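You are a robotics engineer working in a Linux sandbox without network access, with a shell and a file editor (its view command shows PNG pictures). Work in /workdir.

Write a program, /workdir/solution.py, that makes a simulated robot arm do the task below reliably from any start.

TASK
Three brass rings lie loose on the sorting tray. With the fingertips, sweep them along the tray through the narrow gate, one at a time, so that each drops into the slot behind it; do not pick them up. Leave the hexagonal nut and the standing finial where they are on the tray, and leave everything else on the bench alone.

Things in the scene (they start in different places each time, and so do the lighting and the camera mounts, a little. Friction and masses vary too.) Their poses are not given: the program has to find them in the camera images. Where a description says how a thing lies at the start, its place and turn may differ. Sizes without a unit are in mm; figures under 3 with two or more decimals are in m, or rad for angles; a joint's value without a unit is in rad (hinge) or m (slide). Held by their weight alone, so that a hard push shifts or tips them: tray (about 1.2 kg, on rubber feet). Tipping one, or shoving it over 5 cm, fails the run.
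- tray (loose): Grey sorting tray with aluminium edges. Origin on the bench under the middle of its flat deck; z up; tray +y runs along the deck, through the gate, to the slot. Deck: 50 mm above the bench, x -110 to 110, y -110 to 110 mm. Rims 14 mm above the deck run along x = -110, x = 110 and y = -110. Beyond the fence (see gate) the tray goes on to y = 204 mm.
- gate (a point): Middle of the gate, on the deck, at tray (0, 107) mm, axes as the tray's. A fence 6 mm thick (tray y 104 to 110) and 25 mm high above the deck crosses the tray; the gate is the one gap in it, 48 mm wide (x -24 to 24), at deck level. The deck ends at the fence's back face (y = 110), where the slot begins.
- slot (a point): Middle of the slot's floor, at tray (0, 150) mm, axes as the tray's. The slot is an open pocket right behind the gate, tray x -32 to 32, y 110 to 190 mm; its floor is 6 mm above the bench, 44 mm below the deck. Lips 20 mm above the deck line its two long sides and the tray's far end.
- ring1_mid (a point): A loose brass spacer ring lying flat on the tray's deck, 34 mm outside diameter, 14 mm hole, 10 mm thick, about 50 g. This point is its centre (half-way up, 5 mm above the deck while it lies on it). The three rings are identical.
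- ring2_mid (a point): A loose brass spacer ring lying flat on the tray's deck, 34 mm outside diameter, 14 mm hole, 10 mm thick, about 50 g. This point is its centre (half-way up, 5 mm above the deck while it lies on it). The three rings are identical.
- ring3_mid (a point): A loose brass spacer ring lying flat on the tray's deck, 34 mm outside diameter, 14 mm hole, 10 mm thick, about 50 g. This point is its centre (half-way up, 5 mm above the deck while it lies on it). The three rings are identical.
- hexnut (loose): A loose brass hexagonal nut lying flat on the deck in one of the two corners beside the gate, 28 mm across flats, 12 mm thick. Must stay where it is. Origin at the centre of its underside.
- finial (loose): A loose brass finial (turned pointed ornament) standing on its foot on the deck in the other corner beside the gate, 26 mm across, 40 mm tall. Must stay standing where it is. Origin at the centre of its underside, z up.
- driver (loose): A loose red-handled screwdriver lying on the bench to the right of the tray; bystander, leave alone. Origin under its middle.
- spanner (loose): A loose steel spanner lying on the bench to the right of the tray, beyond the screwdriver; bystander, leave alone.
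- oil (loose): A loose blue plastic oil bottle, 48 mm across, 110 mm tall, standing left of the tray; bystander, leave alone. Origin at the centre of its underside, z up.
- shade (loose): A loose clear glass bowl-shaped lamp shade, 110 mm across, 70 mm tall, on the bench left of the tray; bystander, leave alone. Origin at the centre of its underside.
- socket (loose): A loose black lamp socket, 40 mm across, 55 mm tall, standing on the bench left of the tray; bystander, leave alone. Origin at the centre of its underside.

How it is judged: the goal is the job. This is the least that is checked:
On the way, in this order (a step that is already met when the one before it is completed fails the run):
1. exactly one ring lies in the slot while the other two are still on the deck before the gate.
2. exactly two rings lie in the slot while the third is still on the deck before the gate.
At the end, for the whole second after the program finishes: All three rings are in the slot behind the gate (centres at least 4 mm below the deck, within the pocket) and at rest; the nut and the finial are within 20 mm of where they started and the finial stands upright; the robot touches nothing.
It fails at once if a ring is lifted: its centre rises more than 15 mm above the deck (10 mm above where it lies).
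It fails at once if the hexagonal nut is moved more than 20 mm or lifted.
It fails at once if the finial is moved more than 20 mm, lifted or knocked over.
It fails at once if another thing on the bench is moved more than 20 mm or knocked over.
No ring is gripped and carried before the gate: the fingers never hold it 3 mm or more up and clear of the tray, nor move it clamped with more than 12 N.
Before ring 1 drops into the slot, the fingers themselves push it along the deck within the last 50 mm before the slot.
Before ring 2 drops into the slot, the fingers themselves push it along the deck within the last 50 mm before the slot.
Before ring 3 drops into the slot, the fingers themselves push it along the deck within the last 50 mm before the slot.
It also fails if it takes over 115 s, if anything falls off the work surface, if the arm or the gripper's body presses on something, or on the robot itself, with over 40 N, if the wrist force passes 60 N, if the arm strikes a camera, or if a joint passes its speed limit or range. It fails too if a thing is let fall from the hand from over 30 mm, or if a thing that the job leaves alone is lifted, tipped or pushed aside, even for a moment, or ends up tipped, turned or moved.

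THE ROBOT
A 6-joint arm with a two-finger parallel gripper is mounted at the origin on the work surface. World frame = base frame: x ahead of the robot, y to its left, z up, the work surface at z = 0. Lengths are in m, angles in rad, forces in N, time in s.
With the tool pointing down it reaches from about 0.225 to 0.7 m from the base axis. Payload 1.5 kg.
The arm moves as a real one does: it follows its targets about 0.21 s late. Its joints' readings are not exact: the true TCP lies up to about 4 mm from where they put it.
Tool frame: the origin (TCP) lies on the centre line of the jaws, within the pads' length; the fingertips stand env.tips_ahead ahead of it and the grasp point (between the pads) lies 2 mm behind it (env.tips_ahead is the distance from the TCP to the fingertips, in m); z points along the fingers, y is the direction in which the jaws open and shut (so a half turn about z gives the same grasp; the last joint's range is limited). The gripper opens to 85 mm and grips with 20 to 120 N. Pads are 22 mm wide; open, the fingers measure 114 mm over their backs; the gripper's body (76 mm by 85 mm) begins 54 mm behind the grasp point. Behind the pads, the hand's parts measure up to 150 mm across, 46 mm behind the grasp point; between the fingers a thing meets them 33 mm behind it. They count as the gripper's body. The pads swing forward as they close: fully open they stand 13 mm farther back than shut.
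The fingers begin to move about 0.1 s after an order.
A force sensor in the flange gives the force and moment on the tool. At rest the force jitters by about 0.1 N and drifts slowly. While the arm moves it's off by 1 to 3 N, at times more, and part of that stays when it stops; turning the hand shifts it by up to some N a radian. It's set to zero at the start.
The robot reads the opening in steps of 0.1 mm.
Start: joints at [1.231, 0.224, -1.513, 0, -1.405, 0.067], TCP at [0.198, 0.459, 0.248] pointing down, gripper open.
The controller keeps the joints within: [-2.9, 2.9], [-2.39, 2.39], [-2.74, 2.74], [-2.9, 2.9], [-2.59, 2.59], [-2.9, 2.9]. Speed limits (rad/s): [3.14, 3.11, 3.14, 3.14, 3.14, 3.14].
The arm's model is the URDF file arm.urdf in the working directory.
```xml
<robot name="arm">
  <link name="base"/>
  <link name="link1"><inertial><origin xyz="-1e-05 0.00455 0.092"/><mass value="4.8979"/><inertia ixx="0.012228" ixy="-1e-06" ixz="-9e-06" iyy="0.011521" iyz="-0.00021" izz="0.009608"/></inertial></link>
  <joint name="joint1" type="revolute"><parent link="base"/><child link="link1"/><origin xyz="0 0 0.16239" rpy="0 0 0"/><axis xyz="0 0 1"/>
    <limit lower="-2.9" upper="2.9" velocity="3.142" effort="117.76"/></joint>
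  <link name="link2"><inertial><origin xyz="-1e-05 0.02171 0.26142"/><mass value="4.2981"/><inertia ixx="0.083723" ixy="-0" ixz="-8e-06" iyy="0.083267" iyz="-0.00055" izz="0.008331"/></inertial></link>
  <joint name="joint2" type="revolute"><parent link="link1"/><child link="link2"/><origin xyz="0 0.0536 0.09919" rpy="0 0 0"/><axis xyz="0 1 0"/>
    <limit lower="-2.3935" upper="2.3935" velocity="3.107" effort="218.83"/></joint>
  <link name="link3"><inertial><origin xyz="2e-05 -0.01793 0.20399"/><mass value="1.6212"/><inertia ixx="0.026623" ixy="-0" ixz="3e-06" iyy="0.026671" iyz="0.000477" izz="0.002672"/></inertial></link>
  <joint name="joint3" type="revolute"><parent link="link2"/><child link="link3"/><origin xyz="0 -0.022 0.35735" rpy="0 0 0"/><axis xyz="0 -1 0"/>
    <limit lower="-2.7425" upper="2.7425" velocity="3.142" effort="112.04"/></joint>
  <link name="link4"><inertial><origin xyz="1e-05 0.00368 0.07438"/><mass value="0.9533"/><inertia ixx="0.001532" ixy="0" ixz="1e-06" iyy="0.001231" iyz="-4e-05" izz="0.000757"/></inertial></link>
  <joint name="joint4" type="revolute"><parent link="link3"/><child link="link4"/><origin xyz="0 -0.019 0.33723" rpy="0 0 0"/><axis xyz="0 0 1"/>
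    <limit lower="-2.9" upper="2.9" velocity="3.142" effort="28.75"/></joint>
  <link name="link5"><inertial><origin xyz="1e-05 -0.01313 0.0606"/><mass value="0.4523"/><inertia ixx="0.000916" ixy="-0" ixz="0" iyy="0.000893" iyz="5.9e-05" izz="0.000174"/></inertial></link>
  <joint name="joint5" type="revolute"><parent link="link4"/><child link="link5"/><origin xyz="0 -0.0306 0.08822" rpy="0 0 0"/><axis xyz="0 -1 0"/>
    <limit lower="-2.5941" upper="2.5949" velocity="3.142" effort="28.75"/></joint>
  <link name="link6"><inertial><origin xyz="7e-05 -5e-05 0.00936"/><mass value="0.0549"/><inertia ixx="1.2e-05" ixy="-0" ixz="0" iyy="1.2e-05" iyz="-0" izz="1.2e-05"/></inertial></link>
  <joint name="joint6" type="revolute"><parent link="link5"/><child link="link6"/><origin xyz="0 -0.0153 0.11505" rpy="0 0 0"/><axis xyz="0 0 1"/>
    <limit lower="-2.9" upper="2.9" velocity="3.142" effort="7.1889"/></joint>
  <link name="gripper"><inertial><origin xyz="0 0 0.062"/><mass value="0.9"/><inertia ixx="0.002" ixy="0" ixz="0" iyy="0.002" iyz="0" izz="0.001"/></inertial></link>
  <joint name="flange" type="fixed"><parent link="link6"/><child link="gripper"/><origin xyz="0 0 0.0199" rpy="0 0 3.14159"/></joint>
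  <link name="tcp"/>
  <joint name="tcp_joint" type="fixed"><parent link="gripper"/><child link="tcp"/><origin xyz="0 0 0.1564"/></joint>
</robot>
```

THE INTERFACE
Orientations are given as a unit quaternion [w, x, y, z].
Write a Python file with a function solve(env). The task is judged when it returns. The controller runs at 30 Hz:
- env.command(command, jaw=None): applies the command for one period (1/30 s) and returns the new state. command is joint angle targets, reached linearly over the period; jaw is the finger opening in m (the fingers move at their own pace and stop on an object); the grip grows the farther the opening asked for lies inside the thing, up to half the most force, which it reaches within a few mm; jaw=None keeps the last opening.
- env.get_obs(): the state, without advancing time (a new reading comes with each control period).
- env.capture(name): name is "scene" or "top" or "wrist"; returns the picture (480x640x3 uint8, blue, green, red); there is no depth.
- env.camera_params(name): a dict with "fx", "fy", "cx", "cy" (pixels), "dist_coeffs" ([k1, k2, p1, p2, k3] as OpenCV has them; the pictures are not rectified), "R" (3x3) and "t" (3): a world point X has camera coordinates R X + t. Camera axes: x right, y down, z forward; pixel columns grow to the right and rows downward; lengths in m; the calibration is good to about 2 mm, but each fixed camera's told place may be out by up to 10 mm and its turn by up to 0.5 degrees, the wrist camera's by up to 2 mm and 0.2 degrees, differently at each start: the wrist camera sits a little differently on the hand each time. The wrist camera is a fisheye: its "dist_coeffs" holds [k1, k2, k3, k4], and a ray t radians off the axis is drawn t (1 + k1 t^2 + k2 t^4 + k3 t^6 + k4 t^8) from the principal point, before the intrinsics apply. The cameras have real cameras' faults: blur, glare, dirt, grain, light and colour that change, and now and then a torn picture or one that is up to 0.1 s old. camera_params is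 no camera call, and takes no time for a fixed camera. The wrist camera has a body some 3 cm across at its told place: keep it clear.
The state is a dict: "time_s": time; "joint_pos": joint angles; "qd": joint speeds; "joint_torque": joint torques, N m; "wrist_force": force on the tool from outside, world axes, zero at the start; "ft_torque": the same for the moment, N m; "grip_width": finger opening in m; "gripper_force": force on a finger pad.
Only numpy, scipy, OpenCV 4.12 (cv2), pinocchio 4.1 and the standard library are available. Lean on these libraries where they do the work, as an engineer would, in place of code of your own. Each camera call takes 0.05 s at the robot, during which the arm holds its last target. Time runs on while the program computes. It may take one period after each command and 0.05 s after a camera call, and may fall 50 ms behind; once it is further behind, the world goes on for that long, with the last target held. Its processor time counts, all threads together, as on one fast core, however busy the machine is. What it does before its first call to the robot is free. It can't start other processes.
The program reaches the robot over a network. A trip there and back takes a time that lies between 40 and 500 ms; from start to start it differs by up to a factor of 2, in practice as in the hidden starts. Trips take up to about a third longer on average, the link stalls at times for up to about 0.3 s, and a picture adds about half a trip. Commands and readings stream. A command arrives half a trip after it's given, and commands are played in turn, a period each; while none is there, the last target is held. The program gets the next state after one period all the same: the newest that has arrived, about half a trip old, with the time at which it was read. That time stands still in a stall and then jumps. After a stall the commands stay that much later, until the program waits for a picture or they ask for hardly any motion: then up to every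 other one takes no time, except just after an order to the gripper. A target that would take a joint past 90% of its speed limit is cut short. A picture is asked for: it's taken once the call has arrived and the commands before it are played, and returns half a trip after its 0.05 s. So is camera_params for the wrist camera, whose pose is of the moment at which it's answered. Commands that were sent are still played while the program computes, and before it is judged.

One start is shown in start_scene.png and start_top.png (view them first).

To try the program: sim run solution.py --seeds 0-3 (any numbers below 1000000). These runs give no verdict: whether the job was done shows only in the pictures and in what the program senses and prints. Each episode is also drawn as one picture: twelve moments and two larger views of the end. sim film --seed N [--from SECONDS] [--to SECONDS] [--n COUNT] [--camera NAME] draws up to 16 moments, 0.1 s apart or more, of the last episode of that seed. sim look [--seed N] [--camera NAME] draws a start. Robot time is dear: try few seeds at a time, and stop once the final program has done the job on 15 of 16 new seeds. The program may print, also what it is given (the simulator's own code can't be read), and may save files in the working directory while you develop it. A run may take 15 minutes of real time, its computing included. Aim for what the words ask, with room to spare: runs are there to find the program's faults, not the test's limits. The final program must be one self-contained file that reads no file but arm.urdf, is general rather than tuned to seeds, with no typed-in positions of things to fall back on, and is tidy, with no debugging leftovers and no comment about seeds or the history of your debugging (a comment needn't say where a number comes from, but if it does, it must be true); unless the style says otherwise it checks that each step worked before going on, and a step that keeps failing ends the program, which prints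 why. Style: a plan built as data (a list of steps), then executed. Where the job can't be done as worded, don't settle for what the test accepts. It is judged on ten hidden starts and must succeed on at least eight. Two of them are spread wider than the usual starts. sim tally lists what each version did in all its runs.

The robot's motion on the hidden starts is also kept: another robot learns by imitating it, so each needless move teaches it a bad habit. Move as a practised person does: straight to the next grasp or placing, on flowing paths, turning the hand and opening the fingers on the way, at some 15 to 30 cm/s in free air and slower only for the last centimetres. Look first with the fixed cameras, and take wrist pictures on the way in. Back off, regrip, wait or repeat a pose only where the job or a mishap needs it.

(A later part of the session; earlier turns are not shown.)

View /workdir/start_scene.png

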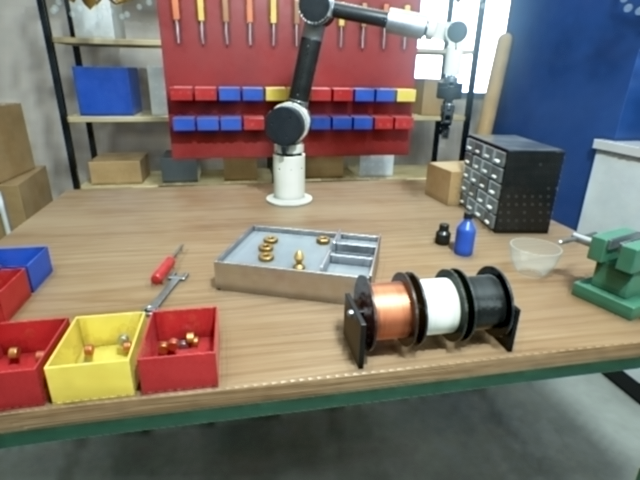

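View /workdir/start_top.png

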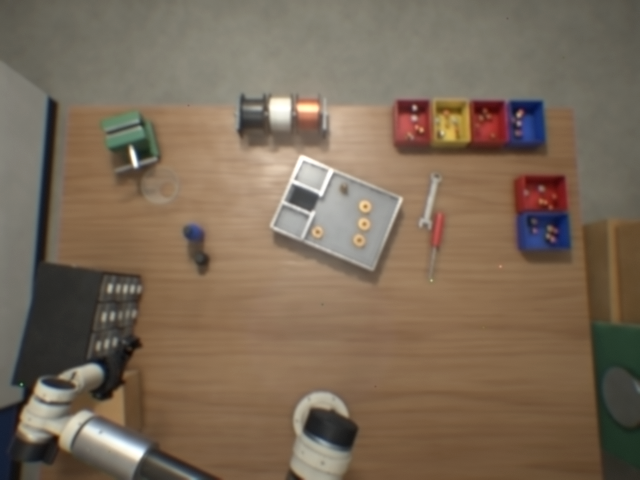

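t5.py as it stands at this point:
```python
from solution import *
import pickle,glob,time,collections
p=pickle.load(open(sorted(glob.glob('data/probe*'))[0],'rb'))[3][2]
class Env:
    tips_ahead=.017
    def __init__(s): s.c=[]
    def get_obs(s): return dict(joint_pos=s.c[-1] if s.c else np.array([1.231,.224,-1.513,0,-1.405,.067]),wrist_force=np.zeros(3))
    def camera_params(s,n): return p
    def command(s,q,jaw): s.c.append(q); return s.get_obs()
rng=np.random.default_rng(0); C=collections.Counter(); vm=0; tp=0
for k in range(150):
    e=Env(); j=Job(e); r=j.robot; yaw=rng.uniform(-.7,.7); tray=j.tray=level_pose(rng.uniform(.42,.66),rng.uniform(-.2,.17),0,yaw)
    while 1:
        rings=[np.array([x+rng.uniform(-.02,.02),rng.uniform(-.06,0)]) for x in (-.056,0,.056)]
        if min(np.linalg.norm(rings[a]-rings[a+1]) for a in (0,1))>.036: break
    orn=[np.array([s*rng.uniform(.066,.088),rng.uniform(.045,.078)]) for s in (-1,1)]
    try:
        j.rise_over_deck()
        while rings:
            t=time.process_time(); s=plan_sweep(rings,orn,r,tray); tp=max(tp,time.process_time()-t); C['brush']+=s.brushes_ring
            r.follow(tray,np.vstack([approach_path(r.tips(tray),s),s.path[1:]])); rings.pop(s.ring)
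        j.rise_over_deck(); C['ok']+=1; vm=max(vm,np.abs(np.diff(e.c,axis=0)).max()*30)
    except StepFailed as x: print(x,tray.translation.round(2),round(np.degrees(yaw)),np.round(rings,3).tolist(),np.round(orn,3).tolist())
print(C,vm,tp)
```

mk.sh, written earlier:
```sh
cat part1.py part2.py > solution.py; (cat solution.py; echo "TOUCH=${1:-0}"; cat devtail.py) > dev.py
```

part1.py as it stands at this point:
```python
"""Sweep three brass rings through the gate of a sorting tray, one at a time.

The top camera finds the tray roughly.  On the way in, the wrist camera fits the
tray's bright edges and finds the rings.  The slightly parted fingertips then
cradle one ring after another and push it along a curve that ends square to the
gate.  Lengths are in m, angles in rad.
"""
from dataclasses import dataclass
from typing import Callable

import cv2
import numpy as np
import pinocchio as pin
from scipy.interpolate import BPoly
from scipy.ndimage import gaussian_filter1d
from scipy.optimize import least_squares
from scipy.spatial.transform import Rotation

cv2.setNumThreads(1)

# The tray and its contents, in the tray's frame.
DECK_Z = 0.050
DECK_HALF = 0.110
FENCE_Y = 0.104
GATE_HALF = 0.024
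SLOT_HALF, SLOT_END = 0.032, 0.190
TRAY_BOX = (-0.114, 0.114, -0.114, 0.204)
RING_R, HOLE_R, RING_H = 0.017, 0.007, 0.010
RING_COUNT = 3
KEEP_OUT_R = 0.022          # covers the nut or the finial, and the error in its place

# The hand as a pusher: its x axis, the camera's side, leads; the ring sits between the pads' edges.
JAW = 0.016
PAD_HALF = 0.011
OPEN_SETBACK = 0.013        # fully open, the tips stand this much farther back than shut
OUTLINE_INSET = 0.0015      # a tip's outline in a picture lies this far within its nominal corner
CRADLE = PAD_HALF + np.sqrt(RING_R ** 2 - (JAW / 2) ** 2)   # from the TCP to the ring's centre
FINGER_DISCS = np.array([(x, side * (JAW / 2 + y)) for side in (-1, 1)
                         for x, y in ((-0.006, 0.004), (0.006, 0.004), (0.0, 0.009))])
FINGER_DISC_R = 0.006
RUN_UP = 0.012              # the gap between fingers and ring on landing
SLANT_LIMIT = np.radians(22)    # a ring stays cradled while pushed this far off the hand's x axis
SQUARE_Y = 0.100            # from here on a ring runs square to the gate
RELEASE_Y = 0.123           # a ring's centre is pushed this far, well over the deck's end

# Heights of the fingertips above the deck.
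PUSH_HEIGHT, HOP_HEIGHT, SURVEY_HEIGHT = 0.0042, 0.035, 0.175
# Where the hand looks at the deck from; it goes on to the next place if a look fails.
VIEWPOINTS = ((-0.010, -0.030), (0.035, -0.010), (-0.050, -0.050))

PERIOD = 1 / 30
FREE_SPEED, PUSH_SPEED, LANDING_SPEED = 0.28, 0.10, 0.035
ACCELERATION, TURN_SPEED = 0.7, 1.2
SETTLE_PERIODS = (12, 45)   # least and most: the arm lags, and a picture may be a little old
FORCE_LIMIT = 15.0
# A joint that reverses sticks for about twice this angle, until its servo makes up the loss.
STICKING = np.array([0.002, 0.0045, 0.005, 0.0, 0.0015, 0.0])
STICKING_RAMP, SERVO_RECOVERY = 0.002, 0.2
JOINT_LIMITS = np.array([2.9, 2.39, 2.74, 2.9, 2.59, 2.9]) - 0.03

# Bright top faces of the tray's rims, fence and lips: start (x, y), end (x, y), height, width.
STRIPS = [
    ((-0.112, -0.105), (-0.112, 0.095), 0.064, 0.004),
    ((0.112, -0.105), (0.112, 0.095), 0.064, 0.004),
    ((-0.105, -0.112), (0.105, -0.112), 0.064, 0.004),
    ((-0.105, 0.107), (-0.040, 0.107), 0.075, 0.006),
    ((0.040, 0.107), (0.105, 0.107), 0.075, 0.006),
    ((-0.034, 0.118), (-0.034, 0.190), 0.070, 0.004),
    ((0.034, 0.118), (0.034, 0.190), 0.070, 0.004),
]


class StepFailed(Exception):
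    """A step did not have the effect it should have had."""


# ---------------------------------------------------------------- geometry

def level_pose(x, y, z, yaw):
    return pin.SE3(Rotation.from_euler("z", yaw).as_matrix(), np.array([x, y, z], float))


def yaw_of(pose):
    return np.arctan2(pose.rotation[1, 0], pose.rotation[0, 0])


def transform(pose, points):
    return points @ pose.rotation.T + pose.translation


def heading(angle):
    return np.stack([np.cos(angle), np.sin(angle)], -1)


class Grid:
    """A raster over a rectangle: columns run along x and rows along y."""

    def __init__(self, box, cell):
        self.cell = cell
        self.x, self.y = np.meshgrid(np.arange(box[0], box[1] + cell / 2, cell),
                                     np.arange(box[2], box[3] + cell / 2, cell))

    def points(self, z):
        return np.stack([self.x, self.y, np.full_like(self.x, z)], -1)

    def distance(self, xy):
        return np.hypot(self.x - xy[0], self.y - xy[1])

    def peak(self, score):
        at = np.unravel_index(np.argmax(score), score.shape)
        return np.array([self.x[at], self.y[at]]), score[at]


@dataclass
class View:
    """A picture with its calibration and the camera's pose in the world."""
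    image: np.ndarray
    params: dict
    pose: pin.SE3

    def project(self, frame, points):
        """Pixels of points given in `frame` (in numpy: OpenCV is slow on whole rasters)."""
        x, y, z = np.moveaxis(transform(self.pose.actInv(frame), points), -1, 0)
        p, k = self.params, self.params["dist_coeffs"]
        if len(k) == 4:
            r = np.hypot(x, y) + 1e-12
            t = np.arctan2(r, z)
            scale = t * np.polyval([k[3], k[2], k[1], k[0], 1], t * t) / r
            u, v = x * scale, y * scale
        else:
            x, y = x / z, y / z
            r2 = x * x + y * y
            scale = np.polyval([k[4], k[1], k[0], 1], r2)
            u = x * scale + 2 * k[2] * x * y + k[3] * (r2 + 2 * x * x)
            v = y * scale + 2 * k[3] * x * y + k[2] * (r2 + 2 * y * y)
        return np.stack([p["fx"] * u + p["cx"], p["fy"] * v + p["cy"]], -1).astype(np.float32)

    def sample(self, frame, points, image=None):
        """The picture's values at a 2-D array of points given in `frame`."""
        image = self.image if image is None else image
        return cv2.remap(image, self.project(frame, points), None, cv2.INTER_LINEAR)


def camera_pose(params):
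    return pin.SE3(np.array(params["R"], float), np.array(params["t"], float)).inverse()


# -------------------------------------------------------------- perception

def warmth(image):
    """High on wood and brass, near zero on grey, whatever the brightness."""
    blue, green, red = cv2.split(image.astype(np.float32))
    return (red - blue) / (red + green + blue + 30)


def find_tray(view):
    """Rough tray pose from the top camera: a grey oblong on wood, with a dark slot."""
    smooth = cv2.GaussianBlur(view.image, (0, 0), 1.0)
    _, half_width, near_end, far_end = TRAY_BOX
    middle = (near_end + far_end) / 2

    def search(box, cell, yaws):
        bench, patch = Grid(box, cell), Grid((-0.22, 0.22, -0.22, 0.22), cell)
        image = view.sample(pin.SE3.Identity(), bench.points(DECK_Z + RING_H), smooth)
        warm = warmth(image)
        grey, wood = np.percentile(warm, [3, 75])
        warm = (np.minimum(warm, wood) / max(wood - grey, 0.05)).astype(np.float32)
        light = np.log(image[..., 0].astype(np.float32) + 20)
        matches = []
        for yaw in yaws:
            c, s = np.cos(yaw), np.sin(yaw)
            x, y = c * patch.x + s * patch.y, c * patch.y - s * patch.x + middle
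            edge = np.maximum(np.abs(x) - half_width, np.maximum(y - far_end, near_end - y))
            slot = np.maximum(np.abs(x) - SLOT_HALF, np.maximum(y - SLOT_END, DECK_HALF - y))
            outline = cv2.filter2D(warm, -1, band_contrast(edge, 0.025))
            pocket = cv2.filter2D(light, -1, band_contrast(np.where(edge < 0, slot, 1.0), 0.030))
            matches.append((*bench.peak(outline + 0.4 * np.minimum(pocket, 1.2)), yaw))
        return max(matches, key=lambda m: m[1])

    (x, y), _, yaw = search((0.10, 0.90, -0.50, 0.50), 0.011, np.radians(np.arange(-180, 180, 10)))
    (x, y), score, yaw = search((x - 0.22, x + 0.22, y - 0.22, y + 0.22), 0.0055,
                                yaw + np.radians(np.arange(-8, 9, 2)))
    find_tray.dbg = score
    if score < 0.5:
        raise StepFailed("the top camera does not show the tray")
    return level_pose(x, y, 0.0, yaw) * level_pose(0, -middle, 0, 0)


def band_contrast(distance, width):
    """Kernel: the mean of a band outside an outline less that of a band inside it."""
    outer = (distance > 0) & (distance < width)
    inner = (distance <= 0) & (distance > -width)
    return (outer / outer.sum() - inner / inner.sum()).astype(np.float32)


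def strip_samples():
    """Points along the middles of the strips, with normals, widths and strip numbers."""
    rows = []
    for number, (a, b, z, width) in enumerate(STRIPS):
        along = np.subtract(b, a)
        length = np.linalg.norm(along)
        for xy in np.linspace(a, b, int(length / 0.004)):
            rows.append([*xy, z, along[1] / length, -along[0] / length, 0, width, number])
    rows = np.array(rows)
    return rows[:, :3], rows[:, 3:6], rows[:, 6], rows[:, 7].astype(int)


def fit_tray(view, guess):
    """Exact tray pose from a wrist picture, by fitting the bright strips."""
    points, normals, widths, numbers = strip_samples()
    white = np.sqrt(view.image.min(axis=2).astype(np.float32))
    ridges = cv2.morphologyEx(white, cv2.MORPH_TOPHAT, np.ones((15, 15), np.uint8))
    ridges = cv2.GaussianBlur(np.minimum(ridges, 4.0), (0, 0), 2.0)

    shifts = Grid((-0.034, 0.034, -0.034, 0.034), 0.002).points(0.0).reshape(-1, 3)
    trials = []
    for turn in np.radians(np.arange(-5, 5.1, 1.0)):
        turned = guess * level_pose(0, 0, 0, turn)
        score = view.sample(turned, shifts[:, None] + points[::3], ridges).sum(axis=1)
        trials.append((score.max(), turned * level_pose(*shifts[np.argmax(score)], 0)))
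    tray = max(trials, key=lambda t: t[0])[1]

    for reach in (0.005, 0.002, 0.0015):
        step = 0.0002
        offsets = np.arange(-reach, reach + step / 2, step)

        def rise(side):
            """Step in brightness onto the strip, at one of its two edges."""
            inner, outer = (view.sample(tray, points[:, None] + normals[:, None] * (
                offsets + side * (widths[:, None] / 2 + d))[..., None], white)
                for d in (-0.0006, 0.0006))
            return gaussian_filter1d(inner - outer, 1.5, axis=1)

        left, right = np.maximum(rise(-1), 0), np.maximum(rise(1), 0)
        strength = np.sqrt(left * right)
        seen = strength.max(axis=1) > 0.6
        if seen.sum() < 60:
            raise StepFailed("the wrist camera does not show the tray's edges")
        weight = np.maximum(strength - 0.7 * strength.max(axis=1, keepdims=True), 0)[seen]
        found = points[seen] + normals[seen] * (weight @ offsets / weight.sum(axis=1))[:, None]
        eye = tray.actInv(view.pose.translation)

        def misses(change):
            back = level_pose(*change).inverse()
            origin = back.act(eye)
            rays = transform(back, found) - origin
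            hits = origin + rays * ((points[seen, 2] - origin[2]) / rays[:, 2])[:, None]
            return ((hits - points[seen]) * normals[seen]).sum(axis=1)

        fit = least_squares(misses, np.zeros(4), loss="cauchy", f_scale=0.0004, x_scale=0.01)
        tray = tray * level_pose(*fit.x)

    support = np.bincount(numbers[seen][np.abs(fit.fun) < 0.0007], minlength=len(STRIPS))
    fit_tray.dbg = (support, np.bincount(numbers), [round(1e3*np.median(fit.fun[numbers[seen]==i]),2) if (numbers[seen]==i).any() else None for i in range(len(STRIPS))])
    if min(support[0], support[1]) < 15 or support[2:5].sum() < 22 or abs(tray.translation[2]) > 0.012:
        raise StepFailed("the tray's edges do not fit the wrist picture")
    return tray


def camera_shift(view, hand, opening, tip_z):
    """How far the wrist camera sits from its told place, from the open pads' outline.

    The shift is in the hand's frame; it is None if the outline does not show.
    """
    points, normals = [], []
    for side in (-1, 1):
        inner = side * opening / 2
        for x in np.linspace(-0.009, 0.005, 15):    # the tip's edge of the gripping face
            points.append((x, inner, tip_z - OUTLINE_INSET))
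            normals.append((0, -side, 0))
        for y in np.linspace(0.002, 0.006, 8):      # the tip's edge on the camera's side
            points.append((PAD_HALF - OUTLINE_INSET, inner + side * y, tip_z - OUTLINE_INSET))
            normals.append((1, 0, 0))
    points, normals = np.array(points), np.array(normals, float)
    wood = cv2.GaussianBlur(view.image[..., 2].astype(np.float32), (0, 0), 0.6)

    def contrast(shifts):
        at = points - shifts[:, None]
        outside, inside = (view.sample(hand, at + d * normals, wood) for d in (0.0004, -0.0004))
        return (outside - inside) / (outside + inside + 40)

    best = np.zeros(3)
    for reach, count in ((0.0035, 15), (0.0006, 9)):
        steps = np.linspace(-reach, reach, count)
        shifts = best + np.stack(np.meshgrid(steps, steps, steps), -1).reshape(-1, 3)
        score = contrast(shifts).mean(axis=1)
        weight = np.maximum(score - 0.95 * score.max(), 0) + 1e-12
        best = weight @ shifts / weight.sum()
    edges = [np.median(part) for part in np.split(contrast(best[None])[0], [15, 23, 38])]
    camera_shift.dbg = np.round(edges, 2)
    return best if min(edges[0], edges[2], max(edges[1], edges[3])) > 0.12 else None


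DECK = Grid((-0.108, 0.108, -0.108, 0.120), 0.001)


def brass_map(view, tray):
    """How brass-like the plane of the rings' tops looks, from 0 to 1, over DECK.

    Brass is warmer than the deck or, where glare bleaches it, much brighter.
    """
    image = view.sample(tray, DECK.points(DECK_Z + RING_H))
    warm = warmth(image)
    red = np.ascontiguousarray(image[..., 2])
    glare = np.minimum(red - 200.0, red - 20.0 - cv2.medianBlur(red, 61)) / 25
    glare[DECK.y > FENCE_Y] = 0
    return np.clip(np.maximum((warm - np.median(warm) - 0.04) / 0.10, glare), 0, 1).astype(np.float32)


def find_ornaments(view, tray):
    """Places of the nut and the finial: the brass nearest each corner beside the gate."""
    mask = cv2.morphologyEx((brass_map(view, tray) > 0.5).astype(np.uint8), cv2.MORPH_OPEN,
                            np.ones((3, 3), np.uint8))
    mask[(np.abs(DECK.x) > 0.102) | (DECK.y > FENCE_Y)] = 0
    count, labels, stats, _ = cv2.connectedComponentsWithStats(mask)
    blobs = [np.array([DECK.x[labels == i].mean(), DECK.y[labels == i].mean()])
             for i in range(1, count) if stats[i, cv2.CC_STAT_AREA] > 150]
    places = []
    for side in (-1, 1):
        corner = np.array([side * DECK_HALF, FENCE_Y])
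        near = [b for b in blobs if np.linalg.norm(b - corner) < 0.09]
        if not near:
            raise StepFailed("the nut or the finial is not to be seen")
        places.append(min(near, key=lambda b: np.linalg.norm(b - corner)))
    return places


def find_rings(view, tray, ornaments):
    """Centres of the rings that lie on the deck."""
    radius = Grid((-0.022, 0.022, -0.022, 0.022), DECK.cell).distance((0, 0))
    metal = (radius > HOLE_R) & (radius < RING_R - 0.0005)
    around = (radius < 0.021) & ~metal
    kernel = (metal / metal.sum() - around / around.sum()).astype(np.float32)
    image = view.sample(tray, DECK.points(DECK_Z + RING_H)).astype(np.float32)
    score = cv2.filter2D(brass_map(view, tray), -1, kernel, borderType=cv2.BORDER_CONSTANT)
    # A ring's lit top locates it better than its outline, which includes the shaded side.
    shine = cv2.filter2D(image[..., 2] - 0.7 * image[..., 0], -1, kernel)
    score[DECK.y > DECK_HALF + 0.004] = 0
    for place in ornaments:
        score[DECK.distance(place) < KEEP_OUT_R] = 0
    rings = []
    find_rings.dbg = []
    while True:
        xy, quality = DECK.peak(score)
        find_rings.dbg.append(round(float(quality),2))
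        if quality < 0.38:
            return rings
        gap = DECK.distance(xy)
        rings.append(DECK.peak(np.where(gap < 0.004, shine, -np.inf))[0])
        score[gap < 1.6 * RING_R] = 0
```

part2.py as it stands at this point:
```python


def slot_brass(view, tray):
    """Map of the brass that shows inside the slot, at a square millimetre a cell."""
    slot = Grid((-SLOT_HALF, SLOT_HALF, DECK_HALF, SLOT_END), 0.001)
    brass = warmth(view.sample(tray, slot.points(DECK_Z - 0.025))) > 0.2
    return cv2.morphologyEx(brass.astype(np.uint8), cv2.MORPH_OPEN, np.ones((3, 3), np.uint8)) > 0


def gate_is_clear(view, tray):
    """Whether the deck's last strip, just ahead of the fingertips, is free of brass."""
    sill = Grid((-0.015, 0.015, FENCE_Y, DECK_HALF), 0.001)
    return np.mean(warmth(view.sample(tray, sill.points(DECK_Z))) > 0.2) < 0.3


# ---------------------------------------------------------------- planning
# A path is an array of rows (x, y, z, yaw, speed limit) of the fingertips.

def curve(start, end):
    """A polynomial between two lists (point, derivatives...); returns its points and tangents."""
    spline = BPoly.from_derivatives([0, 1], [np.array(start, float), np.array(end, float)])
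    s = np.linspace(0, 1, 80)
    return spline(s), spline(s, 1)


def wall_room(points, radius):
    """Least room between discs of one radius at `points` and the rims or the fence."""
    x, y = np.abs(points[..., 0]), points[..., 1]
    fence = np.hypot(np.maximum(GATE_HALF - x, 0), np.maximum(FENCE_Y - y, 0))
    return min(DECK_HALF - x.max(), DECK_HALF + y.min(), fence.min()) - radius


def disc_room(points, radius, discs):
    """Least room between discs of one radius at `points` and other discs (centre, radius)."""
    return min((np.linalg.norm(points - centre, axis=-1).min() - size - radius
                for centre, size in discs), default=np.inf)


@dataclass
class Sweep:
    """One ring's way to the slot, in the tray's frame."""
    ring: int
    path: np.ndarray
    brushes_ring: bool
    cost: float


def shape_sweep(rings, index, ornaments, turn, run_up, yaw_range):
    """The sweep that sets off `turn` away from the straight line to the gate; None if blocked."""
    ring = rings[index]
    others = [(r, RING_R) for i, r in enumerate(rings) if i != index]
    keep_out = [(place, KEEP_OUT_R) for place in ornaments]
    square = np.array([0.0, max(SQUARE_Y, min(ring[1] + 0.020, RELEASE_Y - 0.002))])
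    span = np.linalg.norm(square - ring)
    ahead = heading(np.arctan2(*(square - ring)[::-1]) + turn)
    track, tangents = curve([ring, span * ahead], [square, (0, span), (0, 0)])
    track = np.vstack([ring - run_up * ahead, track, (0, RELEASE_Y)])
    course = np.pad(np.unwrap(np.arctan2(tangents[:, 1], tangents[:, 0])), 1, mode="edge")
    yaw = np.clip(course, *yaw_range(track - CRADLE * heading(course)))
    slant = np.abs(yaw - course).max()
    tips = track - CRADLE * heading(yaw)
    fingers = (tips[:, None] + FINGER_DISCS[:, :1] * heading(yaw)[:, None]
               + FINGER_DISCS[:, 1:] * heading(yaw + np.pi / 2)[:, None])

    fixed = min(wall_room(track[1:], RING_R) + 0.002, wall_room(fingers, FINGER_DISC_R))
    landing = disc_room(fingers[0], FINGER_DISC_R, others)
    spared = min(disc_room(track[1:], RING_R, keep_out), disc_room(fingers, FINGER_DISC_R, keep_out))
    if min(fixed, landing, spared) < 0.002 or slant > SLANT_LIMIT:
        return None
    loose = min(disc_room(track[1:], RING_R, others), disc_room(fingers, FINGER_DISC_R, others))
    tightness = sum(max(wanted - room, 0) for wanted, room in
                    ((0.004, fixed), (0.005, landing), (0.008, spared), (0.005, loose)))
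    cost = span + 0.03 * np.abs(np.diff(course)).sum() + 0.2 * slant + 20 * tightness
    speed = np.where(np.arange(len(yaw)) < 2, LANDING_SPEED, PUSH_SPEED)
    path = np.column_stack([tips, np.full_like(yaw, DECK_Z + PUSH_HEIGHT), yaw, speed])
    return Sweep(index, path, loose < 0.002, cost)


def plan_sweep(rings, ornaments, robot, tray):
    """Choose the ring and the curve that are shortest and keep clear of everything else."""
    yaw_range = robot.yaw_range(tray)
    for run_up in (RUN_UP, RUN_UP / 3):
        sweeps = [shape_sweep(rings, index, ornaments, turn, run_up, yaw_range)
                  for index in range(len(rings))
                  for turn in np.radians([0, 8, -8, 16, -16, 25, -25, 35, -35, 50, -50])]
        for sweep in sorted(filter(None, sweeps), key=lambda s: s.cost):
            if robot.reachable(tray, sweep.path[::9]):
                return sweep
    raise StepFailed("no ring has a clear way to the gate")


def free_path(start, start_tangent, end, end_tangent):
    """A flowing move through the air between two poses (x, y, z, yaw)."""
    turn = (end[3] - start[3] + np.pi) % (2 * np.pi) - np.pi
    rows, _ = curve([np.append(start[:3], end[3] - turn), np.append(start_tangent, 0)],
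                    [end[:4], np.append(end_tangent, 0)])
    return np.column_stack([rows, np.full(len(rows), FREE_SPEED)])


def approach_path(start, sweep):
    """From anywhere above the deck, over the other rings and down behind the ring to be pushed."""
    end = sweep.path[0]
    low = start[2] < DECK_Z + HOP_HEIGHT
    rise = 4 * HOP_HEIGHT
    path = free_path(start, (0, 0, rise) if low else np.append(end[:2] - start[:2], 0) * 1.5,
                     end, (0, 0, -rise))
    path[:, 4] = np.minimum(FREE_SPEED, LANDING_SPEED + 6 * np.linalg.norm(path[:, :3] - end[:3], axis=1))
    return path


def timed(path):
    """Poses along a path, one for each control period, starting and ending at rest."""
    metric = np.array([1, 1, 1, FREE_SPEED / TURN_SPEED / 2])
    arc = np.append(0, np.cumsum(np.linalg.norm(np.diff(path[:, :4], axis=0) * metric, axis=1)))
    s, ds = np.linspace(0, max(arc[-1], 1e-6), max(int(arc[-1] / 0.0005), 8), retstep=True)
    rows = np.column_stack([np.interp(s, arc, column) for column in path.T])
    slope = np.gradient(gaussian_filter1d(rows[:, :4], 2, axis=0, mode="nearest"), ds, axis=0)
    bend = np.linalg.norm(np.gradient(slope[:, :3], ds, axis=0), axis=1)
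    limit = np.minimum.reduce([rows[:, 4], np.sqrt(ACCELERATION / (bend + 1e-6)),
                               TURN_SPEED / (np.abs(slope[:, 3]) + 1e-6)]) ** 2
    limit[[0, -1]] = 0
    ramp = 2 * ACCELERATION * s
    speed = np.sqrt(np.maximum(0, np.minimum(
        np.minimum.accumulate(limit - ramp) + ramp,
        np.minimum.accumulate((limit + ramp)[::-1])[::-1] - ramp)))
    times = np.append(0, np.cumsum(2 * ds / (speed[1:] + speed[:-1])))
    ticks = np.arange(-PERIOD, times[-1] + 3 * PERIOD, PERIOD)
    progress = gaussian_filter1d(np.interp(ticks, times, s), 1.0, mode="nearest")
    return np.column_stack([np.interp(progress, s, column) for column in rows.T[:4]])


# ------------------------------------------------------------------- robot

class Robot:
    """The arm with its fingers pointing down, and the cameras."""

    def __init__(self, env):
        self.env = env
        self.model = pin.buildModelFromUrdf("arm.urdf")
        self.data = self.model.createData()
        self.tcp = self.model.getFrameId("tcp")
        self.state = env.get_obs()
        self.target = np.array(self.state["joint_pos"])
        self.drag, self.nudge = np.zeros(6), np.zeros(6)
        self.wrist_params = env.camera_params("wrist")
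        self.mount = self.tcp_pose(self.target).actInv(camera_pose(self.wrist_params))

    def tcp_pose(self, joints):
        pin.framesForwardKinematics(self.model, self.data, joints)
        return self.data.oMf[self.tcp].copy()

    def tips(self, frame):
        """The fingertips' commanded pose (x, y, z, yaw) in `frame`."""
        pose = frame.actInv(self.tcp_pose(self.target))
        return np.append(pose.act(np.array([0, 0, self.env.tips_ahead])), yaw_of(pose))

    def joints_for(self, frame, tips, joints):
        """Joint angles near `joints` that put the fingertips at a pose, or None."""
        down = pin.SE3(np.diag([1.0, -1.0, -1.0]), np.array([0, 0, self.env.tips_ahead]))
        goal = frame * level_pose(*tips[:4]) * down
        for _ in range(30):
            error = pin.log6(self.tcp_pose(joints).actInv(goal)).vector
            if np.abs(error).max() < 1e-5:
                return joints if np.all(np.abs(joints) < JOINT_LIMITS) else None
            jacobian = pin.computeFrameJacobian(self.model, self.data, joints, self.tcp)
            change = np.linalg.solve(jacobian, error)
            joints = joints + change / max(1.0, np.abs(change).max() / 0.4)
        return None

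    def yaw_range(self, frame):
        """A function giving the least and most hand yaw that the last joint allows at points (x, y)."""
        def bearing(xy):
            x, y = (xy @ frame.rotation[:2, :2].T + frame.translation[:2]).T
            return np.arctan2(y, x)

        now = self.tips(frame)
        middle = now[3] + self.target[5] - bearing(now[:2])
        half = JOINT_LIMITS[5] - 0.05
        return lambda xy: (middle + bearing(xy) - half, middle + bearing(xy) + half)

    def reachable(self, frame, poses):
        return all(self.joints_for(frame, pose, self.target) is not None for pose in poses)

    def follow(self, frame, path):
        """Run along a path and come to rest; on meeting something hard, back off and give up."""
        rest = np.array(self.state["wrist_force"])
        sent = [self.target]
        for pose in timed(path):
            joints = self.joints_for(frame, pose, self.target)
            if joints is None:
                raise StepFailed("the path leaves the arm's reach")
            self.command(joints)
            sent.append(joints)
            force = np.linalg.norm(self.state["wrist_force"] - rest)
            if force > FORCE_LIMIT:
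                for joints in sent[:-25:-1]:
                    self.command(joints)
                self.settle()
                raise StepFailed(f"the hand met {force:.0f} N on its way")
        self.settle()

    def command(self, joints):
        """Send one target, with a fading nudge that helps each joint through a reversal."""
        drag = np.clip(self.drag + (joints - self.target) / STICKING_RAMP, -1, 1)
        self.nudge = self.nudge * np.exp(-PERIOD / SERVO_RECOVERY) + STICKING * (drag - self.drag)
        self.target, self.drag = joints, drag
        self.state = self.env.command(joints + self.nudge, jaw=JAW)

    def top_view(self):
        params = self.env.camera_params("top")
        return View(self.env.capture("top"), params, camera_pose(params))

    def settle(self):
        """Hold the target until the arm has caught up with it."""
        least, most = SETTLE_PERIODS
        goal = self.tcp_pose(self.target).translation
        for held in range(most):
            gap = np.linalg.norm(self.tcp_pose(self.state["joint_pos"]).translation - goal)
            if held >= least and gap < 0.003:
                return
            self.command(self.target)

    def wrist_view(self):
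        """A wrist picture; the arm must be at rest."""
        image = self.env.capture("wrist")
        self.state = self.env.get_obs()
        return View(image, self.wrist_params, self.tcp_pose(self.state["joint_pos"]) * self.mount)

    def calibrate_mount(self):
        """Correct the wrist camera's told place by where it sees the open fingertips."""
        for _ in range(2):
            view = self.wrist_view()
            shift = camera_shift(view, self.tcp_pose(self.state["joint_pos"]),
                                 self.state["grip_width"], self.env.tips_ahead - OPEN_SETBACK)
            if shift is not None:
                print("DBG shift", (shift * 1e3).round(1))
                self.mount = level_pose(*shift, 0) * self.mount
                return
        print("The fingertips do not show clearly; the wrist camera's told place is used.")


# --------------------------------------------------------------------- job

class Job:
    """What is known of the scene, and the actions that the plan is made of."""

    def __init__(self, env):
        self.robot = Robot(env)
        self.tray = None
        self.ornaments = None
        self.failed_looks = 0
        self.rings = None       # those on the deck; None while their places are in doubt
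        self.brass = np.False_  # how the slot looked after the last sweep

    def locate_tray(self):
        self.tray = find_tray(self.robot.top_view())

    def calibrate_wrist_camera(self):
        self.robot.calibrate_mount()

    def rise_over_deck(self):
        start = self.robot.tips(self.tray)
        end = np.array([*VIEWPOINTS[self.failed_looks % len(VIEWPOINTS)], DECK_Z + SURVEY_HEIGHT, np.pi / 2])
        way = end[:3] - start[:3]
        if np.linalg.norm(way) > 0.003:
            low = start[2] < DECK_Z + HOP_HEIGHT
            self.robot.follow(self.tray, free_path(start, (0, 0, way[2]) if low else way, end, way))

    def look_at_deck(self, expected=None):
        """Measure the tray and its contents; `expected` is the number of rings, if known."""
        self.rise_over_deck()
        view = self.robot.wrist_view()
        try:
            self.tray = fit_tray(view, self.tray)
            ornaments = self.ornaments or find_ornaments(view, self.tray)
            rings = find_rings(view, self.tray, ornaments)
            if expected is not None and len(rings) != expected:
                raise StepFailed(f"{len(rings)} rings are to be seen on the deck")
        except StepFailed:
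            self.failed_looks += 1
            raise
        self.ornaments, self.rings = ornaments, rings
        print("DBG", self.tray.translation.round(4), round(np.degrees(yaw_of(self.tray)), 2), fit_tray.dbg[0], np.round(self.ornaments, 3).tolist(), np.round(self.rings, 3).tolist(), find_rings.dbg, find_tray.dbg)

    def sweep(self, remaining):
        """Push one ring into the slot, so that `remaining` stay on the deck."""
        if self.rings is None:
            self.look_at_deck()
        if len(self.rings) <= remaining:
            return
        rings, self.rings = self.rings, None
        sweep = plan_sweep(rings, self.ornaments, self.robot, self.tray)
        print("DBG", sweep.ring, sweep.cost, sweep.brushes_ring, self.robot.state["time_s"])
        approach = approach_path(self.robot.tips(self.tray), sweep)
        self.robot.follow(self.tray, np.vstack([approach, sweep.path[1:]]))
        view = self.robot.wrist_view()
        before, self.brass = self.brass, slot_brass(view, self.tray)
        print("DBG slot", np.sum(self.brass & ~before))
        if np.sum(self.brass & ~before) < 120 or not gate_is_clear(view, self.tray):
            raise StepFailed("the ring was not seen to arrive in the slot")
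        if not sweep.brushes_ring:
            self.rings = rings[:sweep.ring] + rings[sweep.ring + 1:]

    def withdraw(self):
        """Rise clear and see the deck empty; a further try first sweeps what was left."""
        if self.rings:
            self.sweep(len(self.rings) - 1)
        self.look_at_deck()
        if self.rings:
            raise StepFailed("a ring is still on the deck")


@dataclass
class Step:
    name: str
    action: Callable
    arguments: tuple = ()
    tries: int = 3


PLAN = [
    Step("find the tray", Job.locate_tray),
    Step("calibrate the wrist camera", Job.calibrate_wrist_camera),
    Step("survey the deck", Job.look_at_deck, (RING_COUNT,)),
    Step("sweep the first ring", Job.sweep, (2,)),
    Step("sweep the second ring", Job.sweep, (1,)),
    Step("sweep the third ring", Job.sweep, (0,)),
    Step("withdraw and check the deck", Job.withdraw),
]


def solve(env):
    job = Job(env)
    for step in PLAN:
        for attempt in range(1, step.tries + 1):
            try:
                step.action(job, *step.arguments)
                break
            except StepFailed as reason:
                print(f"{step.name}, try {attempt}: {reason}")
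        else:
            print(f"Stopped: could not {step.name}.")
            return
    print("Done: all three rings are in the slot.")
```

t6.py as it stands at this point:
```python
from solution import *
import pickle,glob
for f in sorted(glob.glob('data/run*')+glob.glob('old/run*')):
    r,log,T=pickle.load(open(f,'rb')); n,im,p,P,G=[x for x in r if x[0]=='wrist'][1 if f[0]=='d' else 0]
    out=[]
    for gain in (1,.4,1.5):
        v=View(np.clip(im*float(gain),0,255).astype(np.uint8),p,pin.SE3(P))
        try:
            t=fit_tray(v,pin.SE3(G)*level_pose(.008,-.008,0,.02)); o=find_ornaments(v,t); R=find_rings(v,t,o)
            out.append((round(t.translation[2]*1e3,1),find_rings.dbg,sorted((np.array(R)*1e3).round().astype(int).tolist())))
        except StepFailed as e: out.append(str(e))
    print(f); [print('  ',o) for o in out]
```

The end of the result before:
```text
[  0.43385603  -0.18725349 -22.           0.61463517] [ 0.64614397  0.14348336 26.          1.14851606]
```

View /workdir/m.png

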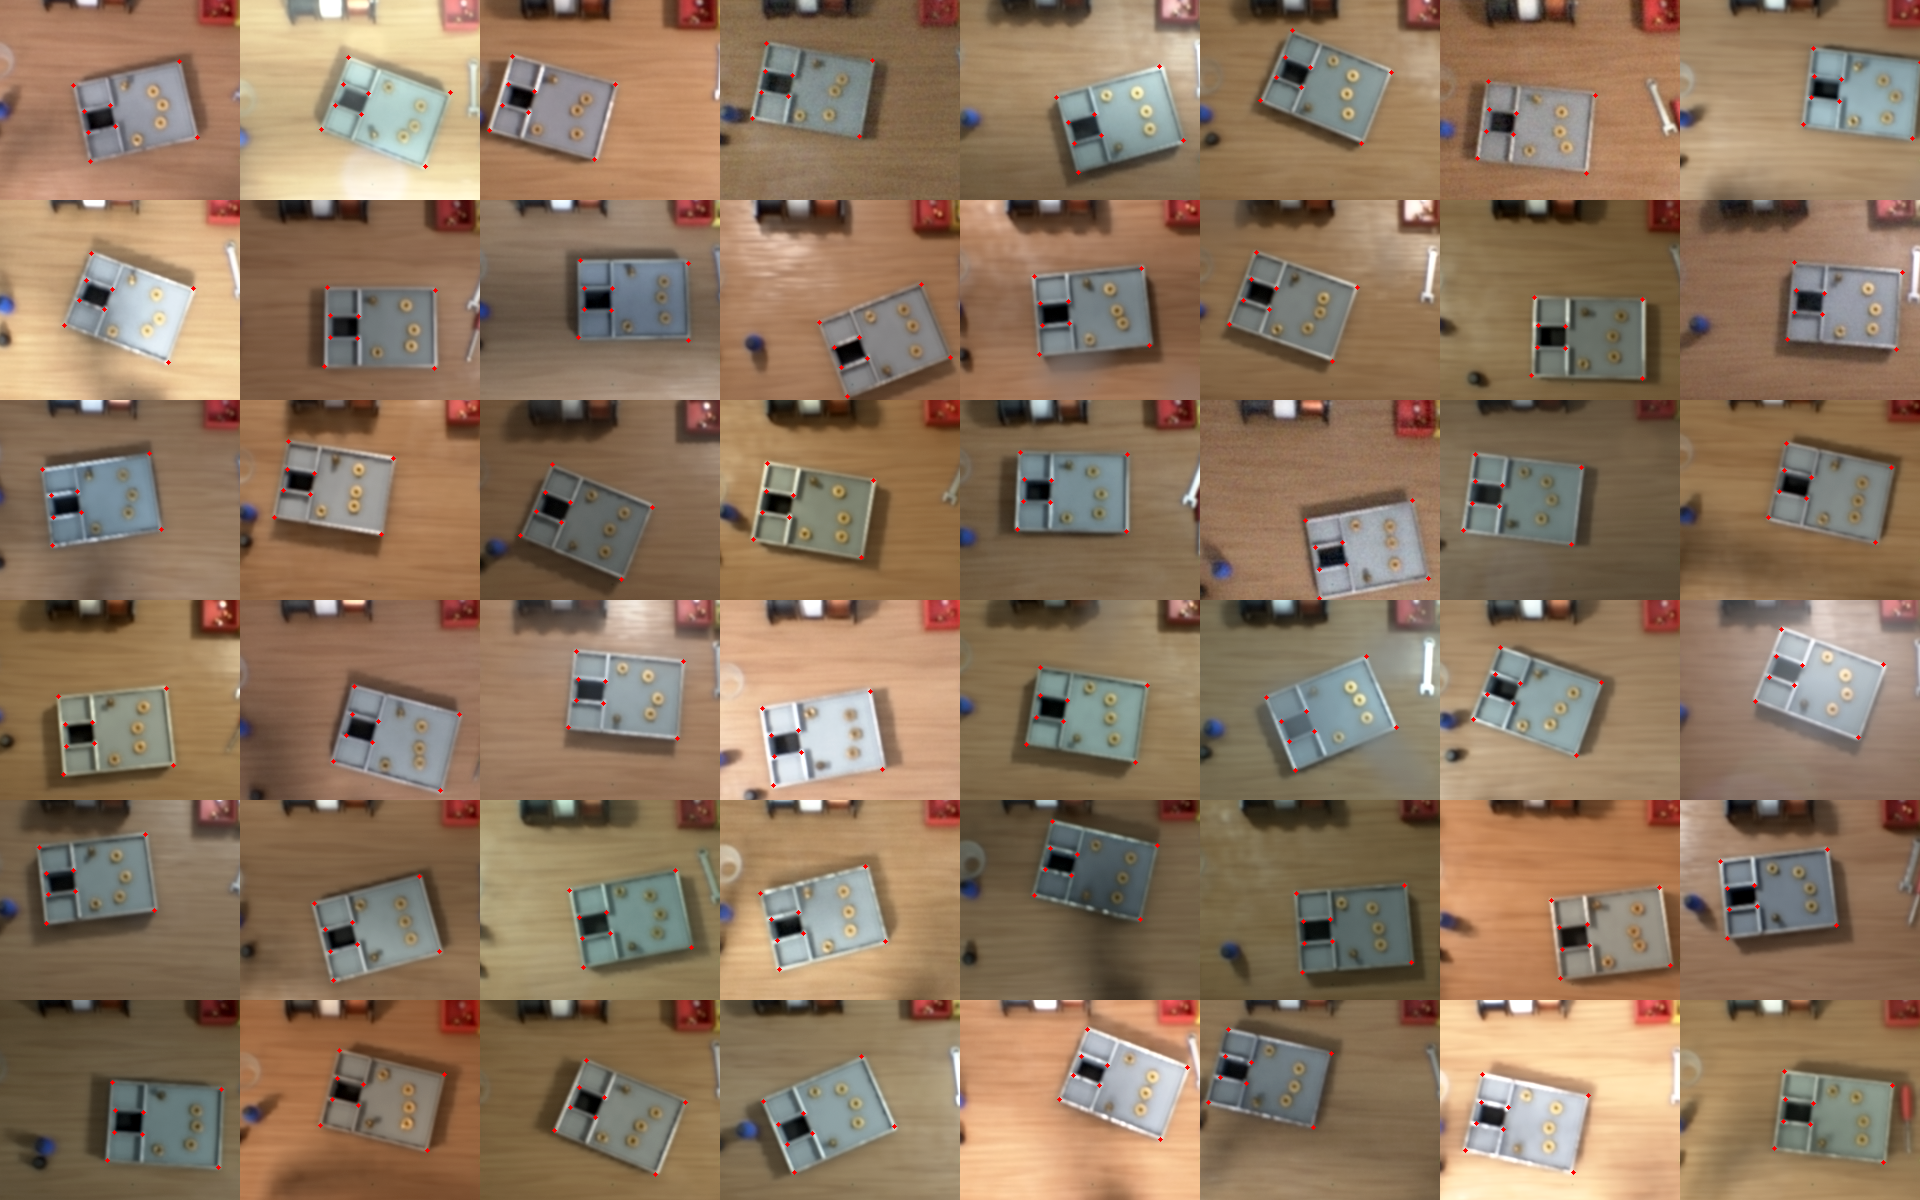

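```bash
cd /workdir; python3 - <<'E'
s=open('part1.py').read()
s=s.replace("if score < 0.5:","if score < 0.4:")
a=s.index('def find_ornaments'); b=s.index('def find_rings')
s=s[:a]+'''def find_ornaments(view, tray):
    """Places of the nut and the finial: the patch of brass in each corner beside the gate."""
    outline = Grid((-0.024, 0.024, -0.024, 0.024), DECK.cell).distance((0, 0)) - 0.015
    score = -cv2.filter2D(brass_map(view, tray), -1, band_contrast(outline, 0.009))
    inside = (np.abs(DECK.x) < 0.098) & (DECK.y < 0.094)
    places = []
    for side in (-1, 1):
        corner = inside & (DECK.distance((side * DECK_HALF, FENCE_Y)) < 0.088)
        place, quality = DECK.peak(score * corner)
        find_ornaments.dbg = quality
        if quality < 0.2:
            raise StepFailed("the nut or the finial is not to be seen")
        places.append(place)
    return places


'''+s[b:]
open('part1.py','w').write(s)
s=open('part2.py').read()
s=s.replace('''def shape_sweep(rings, index, ornaments, turn, run_up, yaw_range):
    """The sweep that sets off `turn` away from the straight line to the gate; None if blocked."""''','''def shape_sweep(rings, index, ornaments, yaw_range, turn, run_up, lead_out, lead_in):
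    """The sweep that sets off `turn` away from the straight line to the gate; None if blocked."""''')
s=s.replace("curve([ring, span * ahead], [square, (0, span), (0, 0)])","curve([ring, lead_out * span * ahead], [square, (0, lead_in * span), (0, 0)])")
s=s.replace("for run_up in (RUN_UP, RUN_UP / 3):","for style in SWEEP_STYLES:").replace("ornaments, turn, run_up, yaw_range)\n","ornaments, yaw_range, turn, *style)\n")
open('part2.py','w').write(s)
s=open('part1.py').read()
import re
s=re.sub(r"RUN_UP = .*\n","",s)
s=s.replace("\n# Heights of","""# Sweeps from roomy to cramped: the gap between fingers and ring on landing, and the
# lengths of the curve's two end tangents as shares of the distance to the gate.
SWEEP_STYLES = ((0.012, 1.0, 1.0), (0.005, 1.0, 1.0), (0.005, 1.0, 1.4), (0.004, 0.5, 1.3))

# Heights of""")
open('part1.py','w').write(s)
E
sh mk.sh 0; python3 t5.py; sed -i 's/find_rings.dbg,sorted/find_rings.dbg,(np.array(o)*1e3).round().tolist(),round(float(find_ornaments.dbg),2),sorted/' t6.py; python3 t6.py
```

```text
no ring has a clear way to the gate [ 0.6  -0.14  0.  ] -37 [[0.076, -0.001]] [[-0.081, 0.066], [0.081, 0.058]]
Counter({'ok': 149, 'brush': np.int64(28)}) 1.6197532509887713 0.04358663600000012
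data/run_488_-16.pkl
   (np.float64(1.8), [0.79, 0.75, 0.68, 0.11], [[-75.0, 63.0], [74.0, 61.0]], 0.85, [[-62, -39], [-5, -36], [62, -25]])
   (np.float64(1.8), [0.8, 0.77, 0.61, 0.11], [[-75.0, 63.0], [74.0, 61.0]], 0.86, [[-62, -39], [-5, -36], [62, -25]])
   (np.float64(1.9), [0.76, 0.67, 0.28], [[-82.0, 76.0], [74.0, 61.0]], 0.82, [[-4, -36], [62, -25]])
data/run_548_-6.pkl
   (np.float64(1.7), [0.83, 0.8, 0.7, 0.17], [[-76.0, 57.0], [70.0, 50.0]], 0.57, [[-59, -42], [9, -32], [58, -42]])
   (np.float64(1.7), [0.83, 0.8, 0.7, 0.14], [[-76.0, 57.0], [71.0, 51.0]], 0.61, [[-59, -42], [9, -32], [58, -42]])
   (np.float64(1.8), [0.86, 0.82, 0.74, 0.25], [[-76.0, 56.0], [84.0, 83.0]], 0.37, [[-59, -42], [9, -32], [58, -42]])
data/run_560_-132.pkl
   (np.float64(1.7), [0.79, 0.79, 0.77, 0.12], [[-80.0, 66.0], [74.0, 71.0]], 0.84, [[-58, -41], [-6, -38], [63, -39]])
   (np.float64(1.7), [0.85, 0.84, 0.83, 0.12], [[-80.0, 66.0], [74.0, 71.0]], 0.85, [[-58, -41], [-6, -38], [63, -39]])
   (np.float64(1.7), [0.78, 0.77, 0.76, 0.13], [[-80.0, 66.0], [74.0, 71.0]], 0.83, [[-58, -41], [-6, -38], [63, -39]])
data/run_579_88.pkl
   (np.float64(2.0), [0.77, 0.7, 0.68, 0.11], [[-73.0, 54.0], [75.0, 65.0]], 0.82, [[-48, -34], [-8, -36], [48, -41]])
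   (np.float64(2.0), [0.8, 0.74, 0.74, 0.12], [[-73.0, 54.0], [75.0, 65.0]], 0.79, [[-48, -34], [-8, -36], [48, -41]])
   (np.float64(2.1), [0.77, 0.7, 0.66, 0.29], [[-72.0, 54.0], [75.0, 65.0]], 0.78, [[-48, -34], [-8, -36], [48, -41]])
old/run_490_-15.pkl
   (np.float64(3.8), [0.78, 0.78, 0.75, 0.11], [[-75.0, 63.0], [74.0, 61.0]], 0.85, [[-62, -39], [-5, -36], [62, -25]])
   (np.float64(3.8), [0.8, 0.77, 0.73, 0.11], [[-75.0, 62.0], [74.0, 61.0]], 0.86, [[-62, -39], [-5, -36], [62, -25]])
   (np.float64(3.8), [0.75, 0.74, 0.27], [[-81.0, 73.0], [74.0, 61.0]], 0.83, [[-5, -36], [62, -25]])
old/run_553_19.pkl
   (np.float64(3.0), [0.82, 0.79, 0.78, 0.13], [[-73.0, 72.0], [79.0, 73.0]], 0.82, [[-64, -29], [-2, -39], [52, -35]])
   (np.float64(3.0), [0.85, 0.82, 0.82, 0.13], [[-73.0, 72.0], [80.0, 73.0]], 0.81, [[-64, -29], [-2, -39], [52, -35]])
   (np.float64(3.0), [0.81, 0.78, 0.77, 0.16], [[-73.0, 72.0], [80.0, 73.0]], 0.77, [[-64, -29], [-2, -39], [52, -35]])
old/run_561_-131.pkl
   (np.float64(1.3), [0.8, 0.79, 0.77, 0.12], [[-80.0, 66.0], [74.0, 72.0]], 0.84, [[-58, -41], [-6, -38], [63, -39]])
   (np.float64(1.3), [0.85, 0.84, 0.83, 0.12], [[-80.0, 66.0], [74.0, 72.0]], 0.85, [[-58, -41], [-6, -38], [63, -39]])
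   (np.float64(1.2), [0.79, 0.77, 0.75, 0.12], [[-80.0, 66.0], [74.0, 72.0]], 0.83, [[-58, -41], [-6, -38], [63, -39]])
old/run_635_-127.pkl
   (np.float64(0.6), [0.75, 0.71, 0.69, 0.12], [[-81.0, 52.0], [74.0, 60.0]], 0.8, [[-49, -38], [9, -38], [63, -34]])
   (np.float64(0.6), [0.79, 0.76, 0.74, 0.12], [[-81.0, 52.0], [74.0, 60.0]], 0.78, [[-49, -38], [9, -38], [63, -34]])
   (np.float64(0.6), [0.73, 0.69, 0.68, 0.21], [[-81.0, 52.0], [74.0, 60.0]], 0.8, [[-49, -38], [9, -38], [63, -34]])
```

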